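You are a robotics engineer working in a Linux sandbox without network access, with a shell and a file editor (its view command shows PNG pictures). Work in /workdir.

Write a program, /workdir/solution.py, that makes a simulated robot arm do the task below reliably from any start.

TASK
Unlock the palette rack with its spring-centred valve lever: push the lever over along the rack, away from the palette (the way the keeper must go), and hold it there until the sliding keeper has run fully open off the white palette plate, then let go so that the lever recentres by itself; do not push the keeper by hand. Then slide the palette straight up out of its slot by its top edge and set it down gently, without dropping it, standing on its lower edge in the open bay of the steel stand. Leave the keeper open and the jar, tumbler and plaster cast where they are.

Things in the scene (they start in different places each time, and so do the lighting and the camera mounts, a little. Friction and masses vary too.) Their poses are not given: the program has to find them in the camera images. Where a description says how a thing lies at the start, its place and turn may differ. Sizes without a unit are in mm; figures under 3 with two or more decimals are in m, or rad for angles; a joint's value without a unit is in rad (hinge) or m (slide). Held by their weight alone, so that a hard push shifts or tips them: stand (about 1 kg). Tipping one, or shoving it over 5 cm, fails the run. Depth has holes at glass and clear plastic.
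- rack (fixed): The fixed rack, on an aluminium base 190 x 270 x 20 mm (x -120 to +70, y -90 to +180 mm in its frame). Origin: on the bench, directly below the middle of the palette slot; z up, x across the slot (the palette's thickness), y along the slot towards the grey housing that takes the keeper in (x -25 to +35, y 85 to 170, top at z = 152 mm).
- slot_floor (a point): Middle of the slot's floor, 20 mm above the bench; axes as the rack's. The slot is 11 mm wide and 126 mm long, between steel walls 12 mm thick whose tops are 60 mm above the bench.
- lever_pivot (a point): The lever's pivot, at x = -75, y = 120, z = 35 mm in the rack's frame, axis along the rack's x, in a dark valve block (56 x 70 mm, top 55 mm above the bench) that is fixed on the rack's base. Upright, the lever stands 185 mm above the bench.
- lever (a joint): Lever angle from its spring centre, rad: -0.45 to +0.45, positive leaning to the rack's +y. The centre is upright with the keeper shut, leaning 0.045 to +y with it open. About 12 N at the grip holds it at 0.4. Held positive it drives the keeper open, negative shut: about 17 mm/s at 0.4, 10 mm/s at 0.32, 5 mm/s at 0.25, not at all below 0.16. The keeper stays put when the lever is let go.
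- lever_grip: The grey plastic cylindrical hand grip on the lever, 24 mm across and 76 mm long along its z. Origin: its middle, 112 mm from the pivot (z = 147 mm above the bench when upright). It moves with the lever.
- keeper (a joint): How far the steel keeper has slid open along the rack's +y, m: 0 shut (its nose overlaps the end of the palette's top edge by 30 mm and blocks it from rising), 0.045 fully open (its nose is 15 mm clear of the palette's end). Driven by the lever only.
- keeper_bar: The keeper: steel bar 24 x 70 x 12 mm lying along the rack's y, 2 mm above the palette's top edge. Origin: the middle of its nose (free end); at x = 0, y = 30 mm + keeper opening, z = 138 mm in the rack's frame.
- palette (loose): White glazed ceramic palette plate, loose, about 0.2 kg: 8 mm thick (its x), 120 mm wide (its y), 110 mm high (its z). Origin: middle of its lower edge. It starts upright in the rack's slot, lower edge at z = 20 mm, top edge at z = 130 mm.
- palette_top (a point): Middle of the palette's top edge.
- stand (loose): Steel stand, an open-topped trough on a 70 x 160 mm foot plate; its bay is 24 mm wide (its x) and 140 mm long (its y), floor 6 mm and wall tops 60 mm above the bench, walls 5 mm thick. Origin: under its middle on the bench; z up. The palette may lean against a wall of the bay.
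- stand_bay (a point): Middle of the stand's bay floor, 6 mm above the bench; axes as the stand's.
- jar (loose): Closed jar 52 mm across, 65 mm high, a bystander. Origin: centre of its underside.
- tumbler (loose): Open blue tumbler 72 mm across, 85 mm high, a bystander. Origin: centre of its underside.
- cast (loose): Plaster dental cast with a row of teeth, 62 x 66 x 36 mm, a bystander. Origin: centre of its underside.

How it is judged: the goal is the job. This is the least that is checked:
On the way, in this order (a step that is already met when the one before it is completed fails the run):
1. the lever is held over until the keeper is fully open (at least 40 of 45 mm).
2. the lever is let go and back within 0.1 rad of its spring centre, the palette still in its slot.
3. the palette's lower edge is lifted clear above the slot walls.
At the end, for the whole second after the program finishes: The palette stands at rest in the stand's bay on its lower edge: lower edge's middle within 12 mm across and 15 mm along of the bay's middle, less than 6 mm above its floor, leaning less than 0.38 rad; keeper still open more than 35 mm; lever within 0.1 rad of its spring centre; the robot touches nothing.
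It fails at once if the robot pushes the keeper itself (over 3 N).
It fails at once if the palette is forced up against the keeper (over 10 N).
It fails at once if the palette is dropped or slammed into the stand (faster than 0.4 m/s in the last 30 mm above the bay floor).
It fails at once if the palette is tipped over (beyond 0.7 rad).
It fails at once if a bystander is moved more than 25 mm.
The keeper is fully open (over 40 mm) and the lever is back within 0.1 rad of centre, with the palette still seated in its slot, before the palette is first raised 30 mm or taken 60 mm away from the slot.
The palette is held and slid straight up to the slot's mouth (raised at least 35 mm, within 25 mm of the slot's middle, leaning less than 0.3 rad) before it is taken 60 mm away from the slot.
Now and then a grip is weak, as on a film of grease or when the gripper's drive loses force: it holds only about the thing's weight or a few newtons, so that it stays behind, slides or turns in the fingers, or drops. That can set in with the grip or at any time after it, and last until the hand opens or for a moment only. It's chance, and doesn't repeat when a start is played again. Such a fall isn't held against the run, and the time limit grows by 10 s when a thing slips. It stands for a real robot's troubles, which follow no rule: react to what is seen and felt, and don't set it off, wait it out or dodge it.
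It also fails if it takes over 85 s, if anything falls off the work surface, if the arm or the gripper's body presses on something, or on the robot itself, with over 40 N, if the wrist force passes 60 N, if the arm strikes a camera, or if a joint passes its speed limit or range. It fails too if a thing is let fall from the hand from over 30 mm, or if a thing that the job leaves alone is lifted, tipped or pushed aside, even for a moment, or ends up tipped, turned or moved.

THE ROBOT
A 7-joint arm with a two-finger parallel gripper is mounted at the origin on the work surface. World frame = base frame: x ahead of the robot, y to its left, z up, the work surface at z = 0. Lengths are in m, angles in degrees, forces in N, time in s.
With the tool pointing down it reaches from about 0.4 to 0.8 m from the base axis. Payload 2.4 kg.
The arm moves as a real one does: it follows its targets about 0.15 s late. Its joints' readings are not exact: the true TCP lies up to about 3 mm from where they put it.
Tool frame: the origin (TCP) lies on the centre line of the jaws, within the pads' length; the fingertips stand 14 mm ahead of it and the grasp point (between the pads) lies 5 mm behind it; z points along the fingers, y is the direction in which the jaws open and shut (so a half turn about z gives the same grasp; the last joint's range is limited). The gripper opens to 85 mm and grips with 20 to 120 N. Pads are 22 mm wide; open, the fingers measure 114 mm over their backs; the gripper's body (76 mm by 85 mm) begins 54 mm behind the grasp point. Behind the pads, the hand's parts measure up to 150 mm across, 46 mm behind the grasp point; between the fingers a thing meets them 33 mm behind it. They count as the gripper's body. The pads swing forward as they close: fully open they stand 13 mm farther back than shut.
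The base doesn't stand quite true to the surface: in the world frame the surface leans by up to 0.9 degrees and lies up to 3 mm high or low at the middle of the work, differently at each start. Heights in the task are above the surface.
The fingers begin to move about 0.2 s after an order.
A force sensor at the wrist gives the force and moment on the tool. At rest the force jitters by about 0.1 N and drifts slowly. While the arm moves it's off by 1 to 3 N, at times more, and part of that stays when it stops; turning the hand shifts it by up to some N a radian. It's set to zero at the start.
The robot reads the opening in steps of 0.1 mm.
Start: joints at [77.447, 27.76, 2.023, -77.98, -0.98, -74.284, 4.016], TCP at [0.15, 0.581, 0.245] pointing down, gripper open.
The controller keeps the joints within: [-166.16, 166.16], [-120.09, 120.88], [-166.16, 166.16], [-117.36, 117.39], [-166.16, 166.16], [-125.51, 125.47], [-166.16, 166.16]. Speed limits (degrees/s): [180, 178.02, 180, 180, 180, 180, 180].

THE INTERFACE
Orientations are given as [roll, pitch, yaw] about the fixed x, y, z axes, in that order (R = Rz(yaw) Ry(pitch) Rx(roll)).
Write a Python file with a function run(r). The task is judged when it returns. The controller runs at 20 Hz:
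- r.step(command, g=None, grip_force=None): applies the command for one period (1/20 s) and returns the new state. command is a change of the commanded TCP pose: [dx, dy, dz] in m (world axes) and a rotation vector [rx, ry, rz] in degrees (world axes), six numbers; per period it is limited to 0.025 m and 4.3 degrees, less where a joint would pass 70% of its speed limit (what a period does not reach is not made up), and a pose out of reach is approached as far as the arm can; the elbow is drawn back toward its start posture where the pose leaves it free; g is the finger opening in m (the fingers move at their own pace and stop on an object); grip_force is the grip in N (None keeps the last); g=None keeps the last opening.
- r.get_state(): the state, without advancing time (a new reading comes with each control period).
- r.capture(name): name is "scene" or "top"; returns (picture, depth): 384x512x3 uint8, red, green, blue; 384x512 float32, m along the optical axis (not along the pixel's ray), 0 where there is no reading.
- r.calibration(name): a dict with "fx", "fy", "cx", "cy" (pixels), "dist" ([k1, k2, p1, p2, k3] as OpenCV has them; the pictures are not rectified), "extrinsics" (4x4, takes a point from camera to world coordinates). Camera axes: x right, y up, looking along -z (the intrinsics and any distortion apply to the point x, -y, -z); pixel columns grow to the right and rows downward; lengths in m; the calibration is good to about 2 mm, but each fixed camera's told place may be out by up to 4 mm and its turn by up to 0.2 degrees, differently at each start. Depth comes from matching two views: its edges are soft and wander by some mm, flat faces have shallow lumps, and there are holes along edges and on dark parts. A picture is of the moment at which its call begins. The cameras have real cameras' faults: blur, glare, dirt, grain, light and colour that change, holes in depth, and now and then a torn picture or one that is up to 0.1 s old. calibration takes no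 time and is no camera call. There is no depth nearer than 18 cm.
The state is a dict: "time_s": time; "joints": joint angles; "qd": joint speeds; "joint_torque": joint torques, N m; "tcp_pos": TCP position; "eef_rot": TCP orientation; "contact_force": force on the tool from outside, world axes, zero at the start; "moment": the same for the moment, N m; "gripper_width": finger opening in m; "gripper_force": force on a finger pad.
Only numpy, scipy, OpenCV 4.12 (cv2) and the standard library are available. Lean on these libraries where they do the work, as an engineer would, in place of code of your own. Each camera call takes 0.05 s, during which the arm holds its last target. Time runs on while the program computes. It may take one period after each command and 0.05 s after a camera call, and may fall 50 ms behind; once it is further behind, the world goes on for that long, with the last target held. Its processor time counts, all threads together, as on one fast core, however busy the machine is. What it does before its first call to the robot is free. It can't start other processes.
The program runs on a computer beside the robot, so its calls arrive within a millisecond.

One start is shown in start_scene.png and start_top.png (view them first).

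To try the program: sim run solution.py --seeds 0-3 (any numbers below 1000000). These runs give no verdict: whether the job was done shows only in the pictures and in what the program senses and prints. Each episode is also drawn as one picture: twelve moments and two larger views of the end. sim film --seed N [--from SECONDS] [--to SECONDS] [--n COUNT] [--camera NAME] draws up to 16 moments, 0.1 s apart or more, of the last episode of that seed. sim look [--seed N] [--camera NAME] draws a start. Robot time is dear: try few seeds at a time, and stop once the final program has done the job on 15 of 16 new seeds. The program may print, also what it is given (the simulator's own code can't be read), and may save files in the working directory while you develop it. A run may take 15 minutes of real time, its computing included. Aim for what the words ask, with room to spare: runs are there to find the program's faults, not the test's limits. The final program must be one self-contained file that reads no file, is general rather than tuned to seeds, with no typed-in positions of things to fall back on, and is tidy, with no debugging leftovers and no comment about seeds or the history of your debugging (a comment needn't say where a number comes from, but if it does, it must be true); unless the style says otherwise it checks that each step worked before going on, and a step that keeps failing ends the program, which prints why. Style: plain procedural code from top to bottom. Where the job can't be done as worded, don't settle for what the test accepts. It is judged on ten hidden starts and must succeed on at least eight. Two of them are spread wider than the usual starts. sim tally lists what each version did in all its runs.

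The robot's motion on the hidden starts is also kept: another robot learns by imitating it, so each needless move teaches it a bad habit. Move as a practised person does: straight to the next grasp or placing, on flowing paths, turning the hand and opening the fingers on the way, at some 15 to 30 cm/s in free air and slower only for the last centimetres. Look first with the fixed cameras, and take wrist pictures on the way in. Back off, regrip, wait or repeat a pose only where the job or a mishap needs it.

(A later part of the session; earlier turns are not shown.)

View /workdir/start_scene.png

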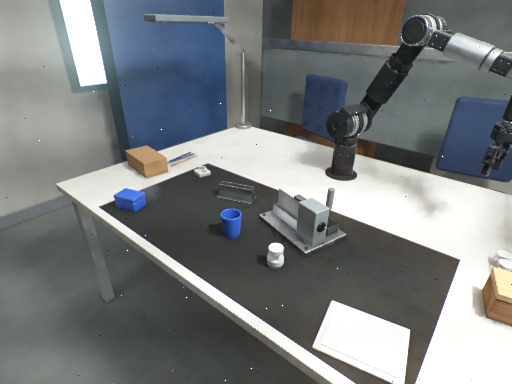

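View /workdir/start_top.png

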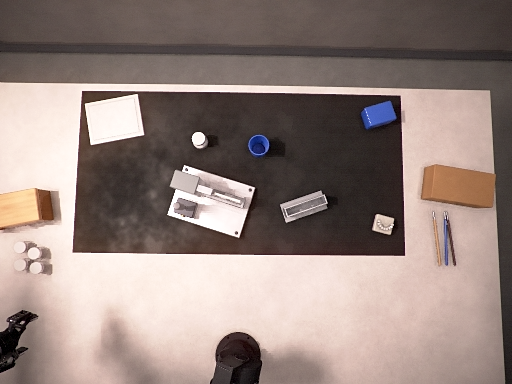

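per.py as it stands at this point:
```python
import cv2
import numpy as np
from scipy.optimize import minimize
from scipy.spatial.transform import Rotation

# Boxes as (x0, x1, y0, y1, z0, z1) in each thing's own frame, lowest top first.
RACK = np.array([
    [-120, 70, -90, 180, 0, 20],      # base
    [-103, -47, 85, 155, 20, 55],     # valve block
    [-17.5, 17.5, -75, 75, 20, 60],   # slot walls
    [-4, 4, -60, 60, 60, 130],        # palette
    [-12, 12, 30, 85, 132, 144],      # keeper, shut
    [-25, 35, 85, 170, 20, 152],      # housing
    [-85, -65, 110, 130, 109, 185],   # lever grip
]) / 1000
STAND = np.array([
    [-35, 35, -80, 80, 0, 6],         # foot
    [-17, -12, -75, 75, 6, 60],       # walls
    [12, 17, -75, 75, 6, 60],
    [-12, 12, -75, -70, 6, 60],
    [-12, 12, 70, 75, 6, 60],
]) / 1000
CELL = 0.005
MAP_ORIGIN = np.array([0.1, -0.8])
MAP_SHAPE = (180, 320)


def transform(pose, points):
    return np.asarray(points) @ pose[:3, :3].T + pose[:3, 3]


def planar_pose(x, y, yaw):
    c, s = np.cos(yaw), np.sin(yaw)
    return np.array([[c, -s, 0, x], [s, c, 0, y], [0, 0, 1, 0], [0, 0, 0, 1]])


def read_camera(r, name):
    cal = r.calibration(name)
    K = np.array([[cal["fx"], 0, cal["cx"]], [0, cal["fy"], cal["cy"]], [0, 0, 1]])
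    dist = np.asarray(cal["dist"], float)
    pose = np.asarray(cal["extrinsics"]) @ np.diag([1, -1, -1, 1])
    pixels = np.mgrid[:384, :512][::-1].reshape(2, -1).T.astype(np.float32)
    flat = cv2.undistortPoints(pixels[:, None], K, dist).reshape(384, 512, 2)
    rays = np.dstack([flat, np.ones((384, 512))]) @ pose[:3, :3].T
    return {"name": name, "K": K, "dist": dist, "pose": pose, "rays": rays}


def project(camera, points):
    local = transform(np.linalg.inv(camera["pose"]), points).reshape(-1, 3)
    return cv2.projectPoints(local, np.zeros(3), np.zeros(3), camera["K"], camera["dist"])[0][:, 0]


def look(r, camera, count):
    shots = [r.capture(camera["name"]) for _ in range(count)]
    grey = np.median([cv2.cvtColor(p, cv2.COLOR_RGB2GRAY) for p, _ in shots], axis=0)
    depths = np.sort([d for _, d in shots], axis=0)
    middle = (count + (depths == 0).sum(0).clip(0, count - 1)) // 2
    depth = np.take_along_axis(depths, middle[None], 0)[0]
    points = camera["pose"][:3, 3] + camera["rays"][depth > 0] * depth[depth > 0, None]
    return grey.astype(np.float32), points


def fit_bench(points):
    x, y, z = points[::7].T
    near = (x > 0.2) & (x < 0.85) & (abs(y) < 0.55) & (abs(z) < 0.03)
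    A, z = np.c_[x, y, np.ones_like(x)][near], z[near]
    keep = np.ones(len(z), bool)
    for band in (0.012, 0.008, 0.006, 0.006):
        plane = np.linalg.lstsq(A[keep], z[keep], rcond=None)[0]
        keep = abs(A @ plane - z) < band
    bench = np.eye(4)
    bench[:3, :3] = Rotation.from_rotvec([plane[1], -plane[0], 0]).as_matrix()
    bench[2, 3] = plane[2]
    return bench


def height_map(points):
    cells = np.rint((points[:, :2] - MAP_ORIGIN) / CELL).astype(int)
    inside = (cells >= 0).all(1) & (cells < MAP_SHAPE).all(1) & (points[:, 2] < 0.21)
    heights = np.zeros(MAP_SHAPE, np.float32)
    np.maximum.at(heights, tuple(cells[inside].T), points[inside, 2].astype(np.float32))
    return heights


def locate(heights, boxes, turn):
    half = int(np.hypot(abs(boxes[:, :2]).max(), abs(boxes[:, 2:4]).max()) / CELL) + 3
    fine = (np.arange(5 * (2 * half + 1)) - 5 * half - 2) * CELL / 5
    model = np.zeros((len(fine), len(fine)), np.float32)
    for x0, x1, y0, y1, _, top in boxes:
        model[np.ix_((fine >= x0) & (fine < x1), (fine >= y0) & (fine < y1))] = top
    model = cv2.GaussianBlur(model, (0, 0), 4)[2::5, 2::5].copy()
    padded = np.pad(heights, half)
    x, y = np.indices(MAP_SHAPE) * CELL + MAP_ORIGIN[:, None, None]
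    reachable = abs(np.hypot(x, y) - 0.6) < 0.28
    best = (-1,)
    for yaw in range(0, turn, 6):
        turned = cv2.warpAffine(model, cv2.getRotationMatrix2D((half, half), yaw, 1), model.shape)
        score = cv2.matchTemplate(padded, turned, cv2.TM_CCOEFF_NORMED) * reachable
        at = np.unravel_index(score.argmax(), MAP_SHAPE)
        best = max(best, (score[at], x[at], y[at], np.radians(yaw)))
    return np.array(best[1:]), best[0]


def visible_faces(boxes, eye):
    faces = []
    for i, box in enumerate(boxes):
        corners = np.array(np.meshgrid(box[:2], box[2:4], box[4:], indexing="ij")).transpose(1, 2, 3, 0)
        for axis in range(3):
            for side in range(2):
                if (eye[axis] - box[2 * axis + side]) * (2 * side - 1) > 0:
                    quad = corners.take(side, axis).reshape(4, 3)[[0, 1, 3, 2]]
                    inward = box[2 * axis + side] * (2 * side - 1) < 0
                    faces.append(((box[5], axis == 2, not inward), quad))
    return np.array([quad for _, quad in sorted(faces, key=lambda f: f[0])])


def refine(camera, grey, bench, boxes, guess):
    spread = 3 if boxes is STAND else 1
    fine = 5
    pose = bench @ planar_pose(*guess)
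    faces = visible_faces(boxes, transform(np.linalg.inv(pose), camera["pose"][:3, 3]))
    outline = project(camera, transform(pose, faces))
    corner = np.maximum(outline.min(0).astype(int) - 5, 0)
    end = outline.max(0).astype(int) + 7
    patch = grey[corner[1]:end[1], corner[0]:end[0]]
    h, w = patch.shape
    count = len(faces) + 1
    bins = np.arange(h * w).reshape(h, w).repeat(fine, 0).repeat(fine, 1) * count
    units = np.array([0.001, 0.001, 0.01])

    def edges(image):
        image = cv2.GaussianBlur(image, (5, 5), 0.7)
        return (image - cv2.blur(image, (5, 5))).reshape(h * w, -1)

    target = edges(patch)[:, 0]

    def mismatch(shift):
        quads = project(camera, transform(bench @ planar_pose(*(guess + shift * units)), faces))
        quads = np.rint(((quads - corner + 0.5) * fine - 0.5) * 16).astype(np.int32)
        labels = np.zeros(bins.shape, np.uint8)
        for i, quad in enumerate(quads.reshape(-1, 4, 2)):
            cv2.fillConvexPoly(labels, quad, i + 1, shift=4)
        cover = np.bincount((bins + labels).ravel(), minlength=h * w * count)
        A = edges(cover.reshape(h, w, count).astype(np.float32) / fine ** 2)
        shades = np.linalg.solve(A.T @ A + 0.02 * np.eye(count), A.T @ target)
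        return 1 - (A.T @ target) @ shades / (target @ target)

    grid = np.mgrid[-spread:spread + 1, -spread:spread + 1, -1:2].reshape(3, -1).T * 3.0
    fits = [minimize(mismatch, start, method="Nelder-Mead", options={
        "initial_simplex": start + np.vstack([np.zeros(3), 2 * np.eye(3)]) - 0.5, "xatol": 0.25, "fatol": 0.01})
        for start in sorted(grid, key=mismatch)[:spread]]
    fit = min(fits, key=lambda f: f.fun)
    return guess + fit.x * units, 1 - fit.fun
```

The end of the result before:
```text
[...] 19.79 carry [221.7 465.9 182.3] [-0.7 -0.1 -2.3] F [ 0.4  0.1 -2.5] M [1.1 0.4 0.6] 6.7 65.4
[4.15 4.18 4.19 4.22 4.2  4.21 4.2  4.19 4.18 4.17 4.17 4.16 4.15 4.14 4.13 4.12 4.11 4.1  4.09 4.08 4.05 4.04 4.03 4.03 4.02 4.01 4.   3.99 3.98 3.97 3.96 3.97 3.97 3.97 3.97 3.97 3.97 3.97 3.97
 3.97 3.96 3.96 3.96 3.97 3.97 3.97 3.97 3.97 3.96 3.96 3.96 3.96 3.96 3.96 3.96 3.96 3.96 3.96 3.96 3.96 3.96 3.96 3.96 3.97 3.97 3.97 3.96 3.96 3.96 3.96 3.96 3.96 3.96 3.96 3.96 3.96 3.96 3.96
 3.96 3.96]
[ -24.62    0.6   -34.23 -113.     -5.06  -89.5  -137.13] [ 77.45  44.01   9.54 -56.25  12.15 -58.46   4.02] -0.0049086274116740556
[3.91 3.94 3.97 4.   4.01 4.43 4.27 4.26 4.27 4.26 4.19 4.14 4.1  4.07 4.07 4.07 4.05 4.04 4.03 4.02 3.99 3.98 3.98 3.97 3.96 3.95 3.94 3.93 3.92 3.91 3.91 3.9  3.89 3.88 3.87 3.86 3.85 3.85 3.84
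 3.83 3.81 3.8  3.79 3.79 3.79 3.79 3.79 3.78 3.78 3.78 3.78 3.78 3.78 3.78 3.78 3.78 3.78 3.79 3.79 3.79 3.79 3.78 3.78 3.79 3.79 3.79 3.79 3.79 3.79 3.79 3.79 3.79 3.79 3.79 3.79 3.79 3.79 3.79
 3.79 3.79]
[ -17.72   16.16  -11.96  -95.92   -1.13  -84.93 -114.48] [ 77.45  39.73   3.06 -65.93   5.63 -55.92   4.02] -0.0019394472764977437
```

```bash
cd /workdir; cat > solution.py <<'E'
"""Unlock the palette rack with its lever and move the palette to the stand.

The top camera places the rack and the stand. The closed fingers lean on the lever
until the keeper is felt to stop. Touching the lever and the palette corrects the
camera's offset, and the scene camera checks how the palette hangs in the hand.
Lengths are in metres, angles in radians, poses are 4x4 matrices.
"""
import cv2
import numpy as np
from scipy.optimize import minimize
from scipy.spatial.transform import Rotation

# Boxes (x0, x1, y0, y1, z0, z1), each in its thing's own frame.
RACK = np.array([
    [-120, 70, -90, 180, 0, 20],      # base
    [-103, -47, 85, 155, 20, 55],     # valve block
    [-17.5, 17.5, -75, 75, 20, 60],   # slot walls
    [-4, 4, -60, 60, 60, 130],        # palette
    [-12, 12, 30, 85, 132, 144],      # keeper, shut
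    [-25, 35, 85, 170, 20, 152],      # housing
    [-87, -63, 108, 132, 109, 185],   # lever grip
]) / 1000
STAND = np.array([
    [-35, 35, -80, 80, 0, 6],         # foot
    [-17, -12, -75, 75, 6, 60],       # four walls
    [12, 17, -75, 75, 6, 60],
    [-12, 12, -75, -70, 6, 60],
    [-12, 12, 70, 75, 6, 60],
]) / 1000
SLOT_FLOOR, BAY_FLOOR, WALL_TOP = 0.020, 0.006, 0.060
HANG = 0.088          # from the TCP down to the held palette's lower edge
GRIP = 60             # N

LEVER_X = -0.075
PUSH_Z = 0.173        # TCP height at which the fingertips meet the lever's grip
TOUCH_Y = 0.101       # TCP y at which the lever pushes back with TOUCH_MOMENT
TOUCH_MOMENT = 0.38   # N m at the wrist, about 2 N at the fingertips
STROKE = 0.049        # travel from there that leans the lever about 0.4 rad

CELL = 0.005          # height map of the bench
MAP_ORIGIN = np.array([0.1, -0.8])
MAP_SHAPE = (180, 320)

DT = 0.05
ACCEL = 0.7
TRIES = 4


class Failure(Exception):
    """A step cannot be completed."""


# ---------------------------------------------------------------- geometry

def transform(pose, points):
    return np.asarray(points) @ pose[:3, :3].T + pose[:3, 3]


def within(pose, points):
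    """World points in the frame of pose."""
    return (np.asarray(points) - pose[:3, 3]) @ pose[:3, :3]


def planar_pose(x, y, yaw):
    c, s = np.cos(yaw), np.sin(yaw)
    return np.array([[c, -s, 0, x], [s, c, 0, y], [0, 0, 1, 0], [0, 0, 0, 1]])


def over_box(points, box, margin):
    x, y = points[..., 0], points[..., 1]
    return (x > box[0] - margin) & (x < box[1] + margin) & (y > box[2] - margin) & (y < box[3] + margin)


# ---------------------------------------------------------------- vision

def read_camera(r, name):
    cal = r.calibration(name)
    K = np.array([[cal["fx"], 0, cal["cx"]], [0, cal["fy"], cal["cy"]], [0, 0, 1]])
    dist = np.asarray(cal["dist"], float)
    pose = np.asarray(cal["extrinsics"]) @ np.diag([1, -1, -1, 1])
    pixels = np.mgrid[:384, :512][::-1].reshape(2, -1).T.astype(np.float32)
    flat = cv2.undistortPoints(pixels[:, None], K, dist).reshape(384, 512, 2)
    rays = np.dstack([flat, np.ones((384, 512))]) @ pose[:3, :3].T
    return {"name": name, "K": K, "dist": dist, "pose": pose, "rays": rays}


def project(camera, points):
    local = within(camera["pose"], points).reshape(-1, 3)
    return cv2.projectPoints(local, np.zeros(3), np.zeros(3), camera["K"], camera["dist"])[0][:, 0]


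def look(r, camera, count):
    """Grey picture and world points, each the median of count shots."""
    shots = [r.capture(camera["name"]) for _ in range(count)]
    grey = np.median([cv2.cvtColor(picture, cv2.COLOR_RGB2GRAY) for picture, _ in shots], axis=0)
    depths = np.sort([depth for _, depth in shots], axis=0)
    middle = (count + (depths == 0).sum(0).clip(0, count - 1)) // 2
    depth = np.take_along_axis(depths, middle[None], 0)[0]
    points = camera["pose"][:3, 3] + camera["rays"][depth > 0] * depth[depth > 0, None]
    return grey.astype(np.float32), points


def fit_bench(points):
    x, y, z = points[::7].T
    near = (x > 0.2) & (x < 0.85) & (abs(y) < 0.55) & (abs(z) < 0.03)
    A, z = np.c_[x, y, np.ones_like(x)][near], z[near]
    keep = np.ones(len(z), bool)
    for band in (0.012, 0.008, 0.006, 0.006):
        plane = np.linalg.lstsq(A[keep], z[keep], rcond=None)[0]
        keep = abs(A @ plane - z) < band
    bench = np.eye(4)
    bench[:3, :3] = Rotation.from_rotvec([plane[1], -plane[0], 0]).as_matrix()
    bench[2, 3] = plane[2]
    return bench


def map_cells():
    """The height map's cell centres as points on the bench."""
    return np.dstack([*(np.indices(MAP_SHAPE) * CELL + MAP_ORIGIN[:, None, None]), np.zeros(MAP_SHAPE)])


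def height_map(points):
    cells = np.rint((points[:, :2] - MAP_ORIGIN) / CELL).astype(int)
    inside = (cells >= 0).all(1) & (cells < MAP_SHAPE).all(1) & (points[:, 2] < 0.21)
    heights = np.zeros(MAP_SHAPE, np.float32)
    np.maximum.at(heights, tuple(cells[inside].T), points[inside, 2].astype(np.float32))
    return heights


def match_heights(heights, boxes, yaw_range):
    """Rough (x, y, yaw) of a box model in the height map, and the match's score."""
    half = int(np.hypot(abs(boxes[:, :2]).max(), abs(boxes[:, 2:4]).max()) / CELL) + 3
    fine = (np.arange(5 * (2 * half + 1)) - 5 * half - 2) * CELL / 5
    model = np.zeros((len(fine), len(fine)), np.float32)
    for x0, x1, y0, y1, _, top in boxes:
        model[np.ix_((fine >= x0) & (fine < x1), (fine >= y0) & (fine < y1))] = top
    model = cv2.GaussianBlur(model, (0, 0), 4)[2::5, 2::5].copy()
    padded = np.pad(heights, half)
    cells = map_cells()
    reachable = abs(np.linalg.norm(cells, axis=2) - 0.6) < 0.28
    best = (-1,)
    for yaw in range(0, yaw_range, 6):
        turned = cv2.warpAffine(model, cv2.getRotationMatrix2D((half, half), yaw, 1), model.shape)
        score = cv2.matchTemplate(padded, turned, cv2.TM_CCOEFF_NORMED) * reachable
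        at = np.unravel_index(score.argmax(), MAP_SHAPE)
        best = max(best, (score[at], *cells[at][:2], np.radians(yaw)))
    return np.array(best[1:]), best[0]


def visible_faces(boxes, eye):
    """Corners of the faces turned to an eye above the boxes, in painting order."""
    faces = []
    for box in boxes:
        corners = np.stack(np.meshgrid(box[:2], box[2:4], box[4:], indexing="ij"), axis=-1)
        for axis, side in np.ndindex(3, 2):
            level, normal = box[2 * axis + side], 2 * side - 1
            if (eye[axis] - level) * normal > 0:
                order = (box[5], axis == 2, level * normal > 0)
                faces.append((order, corners.take(side, axis).reshape(4, 3)[[0, 1, 3, 2]]))
    return np.array([quad for _, quad in sorted(faces, key=lambda face: face[0])])


def match_edges(camera, grey, bench, boxes, guess, spread):
    """Refine (x, y, yaw) by drawing the model, every face in whatever shade fits best.

    Returns it with the share of the picture's edges that the drawing explains.
    """
    fine = 5
    units = np.array([0.001, 0.001, 0.01])
    pose = bench @ planar_pose(*guess)
    faces = visible_faces(boxes, within(pose, camera["pose"][:3, 3]))
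    outline = project(camera, transform(pose, faces))
    corner = np.maximum(outline.min(0).astype(int) - 5, 0)
    end = outline.max(0).astype(int) + 7
    patch = grey[corner[1]:end[1], corner[0]:end[0]]
    h, w = patch.shape
    count = len(faces) + 1
    bins = np.arange(h * w).reshape(h, w).repeat(fine, 0).repeat(fine, 1) * count

    def edges(image):
        image = cv2.GaussianBlur(image, (5, 5), 0.7)
        return (image - cv2.blur(image, (5, 5))).reshape(h * w, -1)

    target = edges(patch)[:, 0]

    def mismatch(shift):
        quads = project(camera, transform(bench @ planar_pose(*(guess + shift * units)), faces))
        quads = np.rint(((quads - corner + 0.5) * fine - 0.5) * 16).astype(np.int32)
        labels = np.zeros(bins.shape, np.uint8)
        for i, quad in enumerate(quads.reshape(-1, 4, 2)):
            cv2.fillConvexPoly(labels, quad, i + 1, shift=4)
        cover = np.bincount((bins + labels).ravel(), minlength=h * w * count)
        A = edges(cover.reshape(h, w, count).astype(np.float32) / fine ** 2)
        shades = np.linalg.solve(A.T @ A + 0.02 * np.eye(count), A.T @ target)
        return 1 - (A.T @ target) @ shades / (target @ target)

    grid = 3.0 * np.mgrid[-spread:spread + 1, -spread:spread + 1, -1:2].reshape(3, -1).T
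    simplex = np.vstack([np.zeros(3), 2 * np.eye(3)]) - 0.5
    fits = [minimize(mismatch, start, method="Nelder-Mead",
                     options={"initial_simplex": start + simplex, "xatol": 0.25, "fatol": 0.01})
            for start in sorted(grid, key=mismatch)[:spread]]
    best = min(fits, key=lambda fit: fit.fun)
    return guess + best.x * units, 1 - best.fun


def survey(r, top):
    """Poses of the rack and the stand, and the points of whatever else stands up."""
    for _ in range(TRIES):
        grey, points = look(r, top, 3)
        bench = fit_bench(points)
        heights = height_map(within(bench, points))
        rack, rack_shape = match_heights(heights, RACK, 360)
        heights[over_box(within(planar_pose(*rack), map_cells()), RACK[0], 0.015)] = 0
        stand, stand_shape = match_heights(heights, STAND, 180)
        rack, rack_edges = match_edges(top, grey, bench, RACK, rack, 1)
        stand, stand_edges = match_edges(top, grey, bench, STAND, stand, 3)
        if rack_shape > 0.75 and stand_shape > 0.6 and rack_edges > 0.25 and stand_edges > 0.4:
            break
    else:
        raise Failure("the rack and the stand cannot be made out in the top camera")
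    # The bench's true height varies less than the camera's reading of it does.
    bench[2, 3] -= 0.75 * transform(bench, [0.55, 0, 0])[2]
    tall = heights > 0.04
    clutter = transform(bench, np.c_[map_cells()[tall][:, :2], heights[tall]])
    return bench @ planar_pose(*rack), bench @ planar_pose(*stand), clutter


def palette_stands_in(r, scene, holder, floor):
    """Whether the scene camera sees the palette standing out of the slot or the bay."""
    for _ in range(2):
        x, y, z = within(holder, look(r, scene, 1)[1]).T
        seen = y[(abs(x) < 0.035) & (abs(y) < 0.07) & (z > WALL_TOP + 0.02) & (z < floor + 0.11)]
        if len(seen) > 30 and np.ptp(np.percentile(seen, [5, 95])) > 0.06:
            return True
    return False


def measure_slip(r, scene, holder):
    r.capture("scene")
    return 0.0, 0.0


# ---------------------------------------------------------------- motion

def command(r, hand, position, rotation=None, **fingers):
    """One control period towards an absolute pose; hand keeps the commanded pose."""
    rotation = hand["rotation"] if rotation is None else rotation
    turn = (rotation * hand["rotation"].inv()).as_rotvec(degrees=True)
    state = r.step(np.r_[position - hand["position"], turn], **fingers)
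    hand.update(position=np.array(position), rotation=rotation)
    return state


def plan(start, legs, start_speed=0.0, end_speed=0.0):
    """One position per period along legs of (end point, top speed, rounding at the end)."""
    points = np.array([start] + [leg[0] for leg in legs])
    path, limits = [points[:1]], [legs[0][1]]
    u = np.linspace(0, 1, 30)[:, None]
    for i in range(1, len(legs)):
        ends = []
        for j in (i - 1, i + 1):
            side = points[j] - points[i]
            share = 0.95 if j in (0, len(legs)) else 0.49
            ends.append(points[i] + side * min(share, legs[i - 1][2] / (np.linalg.norm(side) + 1e-9)))
        path.append((1 - u) ** 2 * ends[0] + 2 * u * (1 - u) * points[i] + u ** 2 * ends[1])
        limits.extend(np.linspace(legs[i - 1][1], legs[i][1], len(u)))
    path, limits = np.vstack(path + [points[-1:]]), limits + [legs[-1][1]]
    along = np.r_[0, np.cumsum(np.linalg.norm(np.diff(path, axis=0), axis=1) + 1e-9)]
    s = np.linspace(0, along[-1], 300)
    path = np.array([np.interp(s, along, axis) for axis in path.T]).T
    bend = np.linalg.norm(np.gradient(np.gradient(path, s, axis=0), s, axis=0), axis=1)
    speed = np.minimum(np.interp(s, along, limits), np.sqrt(ACCEL / (bend + 1e-6)))
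    speed[[0, -1]] = start_speed, end_speed
    speed = np.sqrt((speed ** 2 + 2 * ACCEL * abs(s[:, None] - s)).min(1))
    t = np.r_[0, np.cumsum(2 * s[1] / (speed[1:] + speed[:-1]))]
    ticks = np.linspace(0, t[-1], int(t[-1] / DT) + 2)[1:]
    return np.array([np.interp(ticks, t, axis) for axis in path.T]).T


def turning(start, end, path, first=0, last=None):
    """The path, slowed if need be, with rotations easing from start to end over path[first:last]."""
    last = len(path) if last is None else last
    turn = (end * start.inv()).as_rotvec()
    needed = int(1.5 * np.linalg.norm(turn) / np.radians(4.0)) + 1
    stretch = max(1.0, needed / max(last - first, 1))
    index = np.linspace(0, len(path) - 1, int(np.ceil(len(path) * stretch)))
    path = np.array([np.interp(index, np.arange(len(path)), axis) for axis in path.T]).T
    u = np.clip((index - first) / max(last - first - 1, 1), 0, 1)[:, None]
    return zip(path, Rotation.from_rotvec(turn * u * u * (3 - 2 * u)) * start)


def round_the_base(start, end, speed):
    """A leg that bows a long move outwards where it would fold the arm too tightly."""
    chord = (end - start)[:2]
    u = -start[:2] @ chord / (chord @ chord)
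    via = start + u * (end - start)
    radius = np.linalg.norm(via[:2])
    if not 0.15 < u < 0.85 or radius > 0.41:
        return []
    via[:2] *= (0.82 - radius) / radius
    return [(via, speed, 0.4)]


def grasp_rotations(state, rack, stand):
    """Downward hand rotations with the jaws across the rack and across the stand.

    Of the two equal grasps, the one that turns the hand less is taken, unless it
    brings the last joint near its limit.
    """
    def across(pose):
        return [Rotation.from_matrix(pose[:3, :3]) * Rotation.from_euler("xz", [180, yaw], degrees=True)
                for yaw in (90, -90)]

    def twist(rotation, position):
        x_axis = rotation.apply([1, 0, 0])
        return np.angle(complex(*position[:2]) / complex(*x_axis[:2]), deg=True)

    now = Rotation.from_euler("xyz", state["eef_rot"], degrees=True)
    offset = state["joints"][6] - twist(now, state["tcp_pos"])
    options = []
    for at_rack in across(rack):
        at_stand = min(across(stand), key=lambda rotation: (rotation * at_rack.inv()).magnitude())
        wrist = max(abs(twist(at_rack, rack[:3, 3]) + offset), abs(twist(at_stand, stand[:3, 3]) + offset))
        options.append((max(wrist, 135), (at_rack * now.inv()).magnitude(), at_rack, at_stand))
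    return min(options, key=lambda option: option[:2])[2:]


def holds_palette(state):
    return 0.004 < state["gripper_width"] < 0.012


# ---------------------------------------------------------------- the lever

def push_lever(r, hand, rack, rotation):
    """Come down beside the lever and lean it over; returns the rack's felt offset along y."""
    speed = 0.07
    above = transform(rack, [LEVER_X, 0.066, 0.235])
    path = plan(hand["position"], round_the_base(hand["position"], above, 0.3) + [
        (above, 0.3, 0.05),
        (transform(rack, [LEVER_X, 0.064, PUSH_Z]), 0.2, 0.02),
        (transform(rack, [LEVER_X, 0.076, PUSH_Z]), speed, 0)], end_speed=speed)
    moments = []
    for position, turned in turning(hand["rotation"], rotation, path, last=len(path) - 10):
        moments.append(command(r, hand, position, turned, g=0.0, grip_force=GRIP)["moment"])
    free = np.median(moments[-8:], axis=0)

    y, goal, touch = within(rack, hand["position"])[1], TOUCH_Y + 0.03, None
    samples = []
    while goal - y > 0.0003:
        y += min(speed * DT, 0.5 * (goal - y))
        sink = 0.005 * max(0, (y - TOUCH_Y) / STROKE) ** 2    # follow the grip's arc
        state = command(r, hand, transform(rack, [LEVER_X, y, PUSH_Z - sink]))
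        load = (free - state["moment"]) @ rack[:3, 0]
        samples.append((load, within(rack, state["tcp_pos"])[1]))
        if touch is None and load > TOUCH_MOMENT:
            touch = np.interp(TOUCH_MOMENT, *np.transpose(samples[-2:]))
            goal = touch + STROKE
        if load > 3.0:    # the lever is at its stop
            break
    if touch is None or abs(touch - TOUCH_Y) > 0.02:
        raise Failure("the lever was not felt where it was seen")
    return touch - TOUCH_Y


def hold_lever(r, hand, rack):
    """Hold the lever until the keeper has run open.

    The spring's centre follows the keeper, so the load eases while the keeper
    runs and levels off when it reaches its end.
    """
    for _ in range(10):
        command(r, hand, hand["position"])
    loads = []
    while len(loads) * DT < 12:
        loads.append(-command(r, hand, hand["position"])["moment"] @ rack[:3, 0])
        t = np.arange(len(loads)) * DT
        if t[-1] < 2.5:
            continue
        knees = t[10::2]
        ramps = np.minimum(t, knees[:, None])
        ramps -= ramps.mean(1, keepdims=True)
        slopes = ramps @ loads / (ramps ** 2).sum(1)
        best = np.argmax(slopes * (ramps @ loads))
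        if t[-1] - knees[best] > 0.7 and -slopes[best] * knees[best] > 0.035:
            return
    raise Failure("the keeper was not felt to run open")


def let_go_and_reach(r, hand, rack):
    """Draw away from the lever, which springs back, and go on down over the palette."""
    path = plan(hand["position"], [
        (transform(rack, [LEVER_X, 0.095, PUSH_Z + 0.015]), 0.13, 0.025),
        (transform(rack, [0, 0, 0.178]), 0.22, 0.04),
        (transform(rack, [0, 0, SLOT_FLOOR + HANG]), 0.12, 0)])
    for position in path:
        command(r, hand, position, g=0.04 if within(rack, position)[1] < 0.09 else None)


# ---------------------------------------------------------------- the palette

def give_way(state, free, rack):
    """A small step across the slot that eases the sideways load on the palette."""
    load = (state["contact_force"] - free) @ rack[:3, 0]
    return rack[:3, 0] * np.clip(0.00012 * (load - np.clip(load, -0.7, 0.7)), -0.0012, 0.0012)


def grip_and_lift(r, hand, rack, scene):
    """Grip the palette and slide it up to the slot's mouth; False if the grip does not hold."""
    forces = [command(r, hand, hand["position"], g=0.0, grip_force=GRIP)["contact_force"] for _ in range(5)]
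    free = np.mean(forces[2:], axis=0)
    state, firm = r.get_state(), 0
    for _ in range(20):
        state = command(r, hand, hand["position"] + give_way(state, free, rack))
        firm = firm + 1 if holds_palette(state) and state["gripper_force"] > GRIP / 2 else 0
        if firm >= 3 and np.linalg.norm(give_way(state, free, rack)) < 0.0003:
            break
    if not firm:
        return False

    speed, weak = 0.0, 0
    while within(rack, hand["position"])[2] < WALL_TOP + HANG + 0.004:
        speed = min(0.08, speed + 0.012)
        state = command(r, hand, hand["position"] + rack[:3, 2] * speed * DT + give_way(state, free, rack))
        weak = weak + 1 if state["gripper_force"] < GRIP / 4 else 0
        if weak > 2 or not holds_palette(state) or (free - state["contact_force"])[2] > 12:
            return False
    slide, turn = measure_slip(r, scene, rack)
    return slide < 0.018


def regrip_pose(r, hand, rack, scene):
    """After a poor grip, leave the palette seated in its slot with the open fingers round it."""
    x, y, _ = within(rack, hand["position"])
    if holds_palette(r.get_state()):
        lower(r, hand, rack, SLOT_FLOOR + HANG, 0.0)
    open_fingers(r, hand, 0.04)
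    if not palette_stands_in(r, scene, rack, SLOT_FLOOR):
        raise Failure("the palette slipped and is no longer standing in its slot")
    for position in plan(hand["position"], [(transform(rack, [x, y, SLOT_FLOOR + HANG]), 0.12, 0)]):
        command(r, hand, position)


def carry_heights(rack, stand, clutter):
    """Heights of the palette's lower edge, at the rack and at the stand, that clear all between."""
    u = np.linspace(0.02, 1, 50)[:, None, None]
    edge = np.outer(np.linspace(-0.06, 0.06, 7), [0, 1, 0])
    facing = np.sign(rack[:3, 1] @ stand[:3, 1])
    swept = (1 - u) * transform(rack, edge) + u * transform(stand, facing * edge)
    tops = np.full(len(u), WALL_TOP)
    for box in RACK[-2:]:
        tops = np.maximum(tops, box[5] * over_box(within(rack, swept), box, 0.02).any(1))
    near = np.linalg.norm(swept[:, :, None, :2] - clutter[:, :2], axis=3).min(1) < 0.03
    tops = np.maximum(tops, (near * clutter[:, 2]).max(1, initial=0))
    needed = np.maximum(tops + 0.04, 0.135)
    u = u.ravel()
    return needed.max(), ((needed - needed.max() * (1 - u)) / u).max()


def carry(r, hand, rack, stand, clutter, rotation):
    """Carry the palette from the slot's mouth to above the bay; False if it falls."""
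    x, y, _ = within(rack, hand["position"])
    high, low = carry_heights(rack, stand, clutter)
    start, end = transform(rack, [x, y, high + HANG]), transform(stand, [0, 0, low + HANG])
    path = plan(hand["position"], [(start, 0.25, 0.04)] + round_the_base(start, end, 0.28) + [
        (end, 0.28, 0.04), (transform(stand, [0, 0, 0.095 + HANG]), 0.2, 0)], 0.08, 0.07)
    first = np.argmax(np.linalg.norm((path - start)[:, :2], axis=1) > 0.004)
    for position, turned in turning(hand["rotation"], rotation, path, first, len(path) - 3):
        if command(r, hand, position, turned)["gripper_width"] < 0.003:
            return False
    return True


def lower(r, hand, holder, seat, speed):
    """Lower the palette, slowing as the TCP nears the height seat, until it touches something.

    Returns the TCP's height at the touch, or None if there was none or the palette fell.
    """
    forces = [r.get_state()["contact_force"][2]]
    while (gap := within(holder, hand["position"])[2] - seat) > -0.018:
        speed = min(speed + 0.02, np.clip(5 * (gap - 0.002), 0.02, 0.07))
        state = command(r, hand, hand["position"] - holder[:3, 2] * speed * DT)
        if state["gripper_width"] < 0.003:
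            return None
        if state["contact_force"][2] - np.median(forces[-12:]) > 3.5:
            height = within(holder, state["tcp_pos"])[2]
            command(r, hand, hand["position"] + holder[:3, 2] * (height - within(holder, hand["position"])[2]))
            return height
        forces.append(state["contact_force"][2])
    return None


def set_down(r, hand, stand, scene):
    slide, turn = measure_slip(r, scene, stand)
    height = lower(r, hand, stand, BAY_FLOOR + HANG + slide, 0.07)
    if height is not None and height > WALL_TOP + HANG - 0.01:
        raise Failure("rim")


def open_fingers(r, hand, width):
    for _ in range(20):
        if command(r, hand, hand["position"], g=width)["gripper_width"] > width - 0.012:
            return
    raise Failure("the fingers do not open")


# ---------------------------------------------------------------- the job

def do_job(r):
    top, scene = read_camera(r, "top"), read_camera(r, "scene")
    rack, stand, clutter = survey(r, top)
    state = r.get_state()
    hand = {"position": np.array(state["tcp_pos"]),
            "rotation": Rotation.from_euler("xyz", state["eef_rot"], degrees=True)}
    at_rack, at_stand = grasp_rotations(state, rack, stand)

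    offset = push_lever(r, hand, rack, at_rack) * rack[:3, 1]
    rack[:3, 3] += offset
    stand[:3, 3] += offset
    hold_lever(r, hand, rack)
    let_go_and_reach(r, hand, rack)

    for _ in range(TRIES):
        if grip_and_lift(r, hand, rack, scene):
            break
        print("The grip did not hold; gripping again.")
        regrip_pose(r, hand, rack, scene)
    else:
        raise Failure("the palette cannot be lifted out of its slot")
    stand[:3, 3] += within(rack, hand["position"])[0] * rack[:3, 0]

    if not carry(r, hand, rack, stand, clutter, at_stand):
        raise Failure("the palette fell on the way to the stand")
    set_down(r, hand, stand, scene)
    open_fingers(r, hand, 0.05)
    x, y, _ = within(stand, hand["position"])
    for position in plan(hand["position"], [(transform(stand, [x, y, 0.18]), 0.2, 0)]):
        command(r, hand, position)
    if not palette_stands_in(r, scene, stand, BAY_FLOOR):
        raise Failure("the palette is not seen standing in the bay")


def run(r):
    try:
        do_job(r)
        print("Done: the palette stands in the bay.")
    except Failure as failure:
        print(f"Stopped: {failure}.")
E
cat > wrap.py <<'E'

# ---- development logging
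import sys, pickle
_run=run
class _R:
    def __init__(s,r): s.r=r; s.LOG=[]; s.PICS=[]; s.loc={}
    def calibration(s,n): return s.r.calibration(n)
    def get_state(s): return s.r.get_state()
    def _tag(s):
        f=sys._getframe(2); names=[]
        while f and f.f_code.co_name!='do_job': names.append(f.f_code.co_name); f=f.f_back
        if f: s.loc={k:np.array(v) for k,v in f.f_locals.items() if k in('rack','stand','offset')}; s.cmd=f.f_locals.get('hand',{}).get('position')
        return names[-1]
    def capture(s,n):
        st=s.r.get_state(); c=s.r.capture(n); s.PICS.append((s._tag(),n,st,c,dict(s.loc))); return c
    def step(s,c,**k):
        st=s.r.step(c,**k); t=s._tag(); s.LOG.append(dict(st,tag=t,cmd=s.cmd+c[:3])); return st
def run(r):
    w=_R(r)
    try: _run(w)
    finally:
        R,S=w.loc['rack'],w.loc['stand']; L=w.LOG
        name='/workdir/data/r_%d_%d.pkl'%(R[0,3]*1e3,R[1,3]*1e3); print(name)
        pickle.dump(dict(LOG=L,PICS=w.PICS,R=R,S=S,cal={n:r.calibration(n) for n in('top','scene')}),open(name,'wb'))
        import itertools
        print(' '.join('%s %.1f'%(k,len(list(g))*.05) for k,g in itertools.groupby(L,lambda s:s['tag'])))
        J=np.array([s['joints'] for s in L]); g=[s for s in L if s['tag']=='grip_and_lift']; dn=[s for s in L if s['tag']=='set_down']
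        held=[s for s in L if s['tag'] in('carry','set_down')]
        print('dy %.1f'%(w.loc.get('offset',np.zeros(3))@R[:3,1]*1e3), 'dx %.1f'%(within(R,g[-1]['cmd'])[0]*1e3) if g else '', 'seat %.1f'%(within(S,dn[-1]['tcp_pos'])[2]*1e3) if dn else '',
          'grip %.0f..%.0f'%(min(s['gripper_force'] for s in held),max(s['gripper_force'] for s in held)) if held else '', 'j4 %.0f j7 %.0f..%.0f'%(J[:,3].min(),J[:,6].min(),J[:,6].max()))
E
cat solution.py wrap.py > dev.py; sim run dev.py --seeds 2-7
```

```text
seed 2: ran (18.92 s, 0.37 s of it while the program computed)
  peaks (forces smoothed over 0.04 s; joint_speed as a share of its limit): {'wrist_N': 12.15, 'joint_speed': 0.19}
  printed:
    Done: the palette stands in the bay.
    /workdir/data/r_494_249.pkl
    push_lever 3.4 hold_lever 5.2 let_go_and_reach 1.7 grip_and_lift 1.5 carry 2.2 set_down 1.8 open_fingers 0.5 command 0.8
    dy 8.1 dx -3.7 seat 93.3 grip 59..61 j4 -96 j7 -81..4
seed 3: ran (18.67 s, 0.32 s of it while the program computed)
  peaks (forces smoothed over 0.04 s; joint_speed as a share of its limit): {'wrist_N': 14.72, 'joint_speed': 0.26}
  printed:
    Done: the palette stands in the bay.
    /workdir/data/r_498_-287.pkl
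    push_lever 5.1 hold_lever 3.1 let_go_and_reach 1.7 grip_and_lift 1.2 carry 2.7 set_down 1.8 open_fingers 0.5 command 0.8
    dy 7.6 dx -0.0 seat 94.9 grip 59..61 j4 -109 j7 -125..4
seed 4: ran (16.89 s, 0.34 s of it while the program computed)
  peaks (forces smoothed over 0.04 s; joint_speed as a share of its limit): {'wrist_N': 15.32, 'joint_speed': 0.17}
  printed:
    Done: the palette stands in the bay.
    /workdir/data/r_549_273.pkl
    push_lever 3.5 hold_lever 3.1 let_go_and_reach 1.7 grip_and_lift 1.2 carry 2.5 set_down 1.8 open_fingers 0.5 command 0.8
    dy 5.7 dx 2.3 seat 95.0 grip 60..63 j4 -84 j7 -92..4
seed 5: ran (18.87 s, 0.38 s of it while the program computed)
  peaks (forces smoothed over 0.04 s; joint_speed as a share of its limit): {'wrist_N': 18.21, 'joint_speed': 0.25}
  printed:
    Done: the palette stands in the bay.
    /workdir/data/r_573_-314.pkl
    push_lever 5.1 hold_lever 3.1 let_go_and_reach 1.7 grip_and_lift 1.2 carry 2.9 set_down 1.8 open_fingers 0.5 command 0.8
    dy 2.8 dx 0.4 seat 94.6 grip 60..64 j4 -104 j7 -112..4
seed 6: ran (16.97 s, 0.57 s of it while the program computed)
  peaks (forces smoothed over 0.04 s; joint_speed as a share of its limit): {'wrist_N': 17.14, 'joint_speed': 0.24}
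  printed:
    Done: the palette stands in the bay.
    /workdir/data/r_532_139.pkl
    push_lever 3.7 hold_lever 3.1 let_go_and_reach 1.7 grip_and_lift 1.2 carry 1.9 set_down 1.9 open_fingers 0.5 command 0.8
    dy 7.0 dx 2.8 seat 93.1 grip 61..64 j4 -97 j7 -97..4
seed 7: ran (18.57 s, 0.27 s of it while the program computed)
  peaks (forces smoothed over 0.04 s; joint_speed as a share of its limit): {'wrist_N': 21.33, 'joint_speed': 0.25}
  printed:
    Done: the palette stands in the bay.
    /workdir/data/r_546_-214.pkl
    push_lever 4.8 hold_lever 3.1 let_go_and_reach 1.7 grip_and_lift 1.2 carry 3.0 set_down 1.8 open_fingers 0.5 command 0.8
    dy 7.4 dx 0.1 seat 94.7 grip 59..63 j4 -105 j7 -102..4
seed 2 drawn, picture: /workdir/pics/film_20_2.png
seed 3 drawn, picture: /workdir/pics/film_20_3.png
seed 4 drawn, picture: /workdir/pics/film_20_4.png
seed 5 drawn, picture: /workdir/pics/film_20_5.png
seed 6 drawn, picture: /workdir/pics/film_20_6.png
seed 7 drawn, picture: /workdir/pics/film_20_7.png
6 run
```

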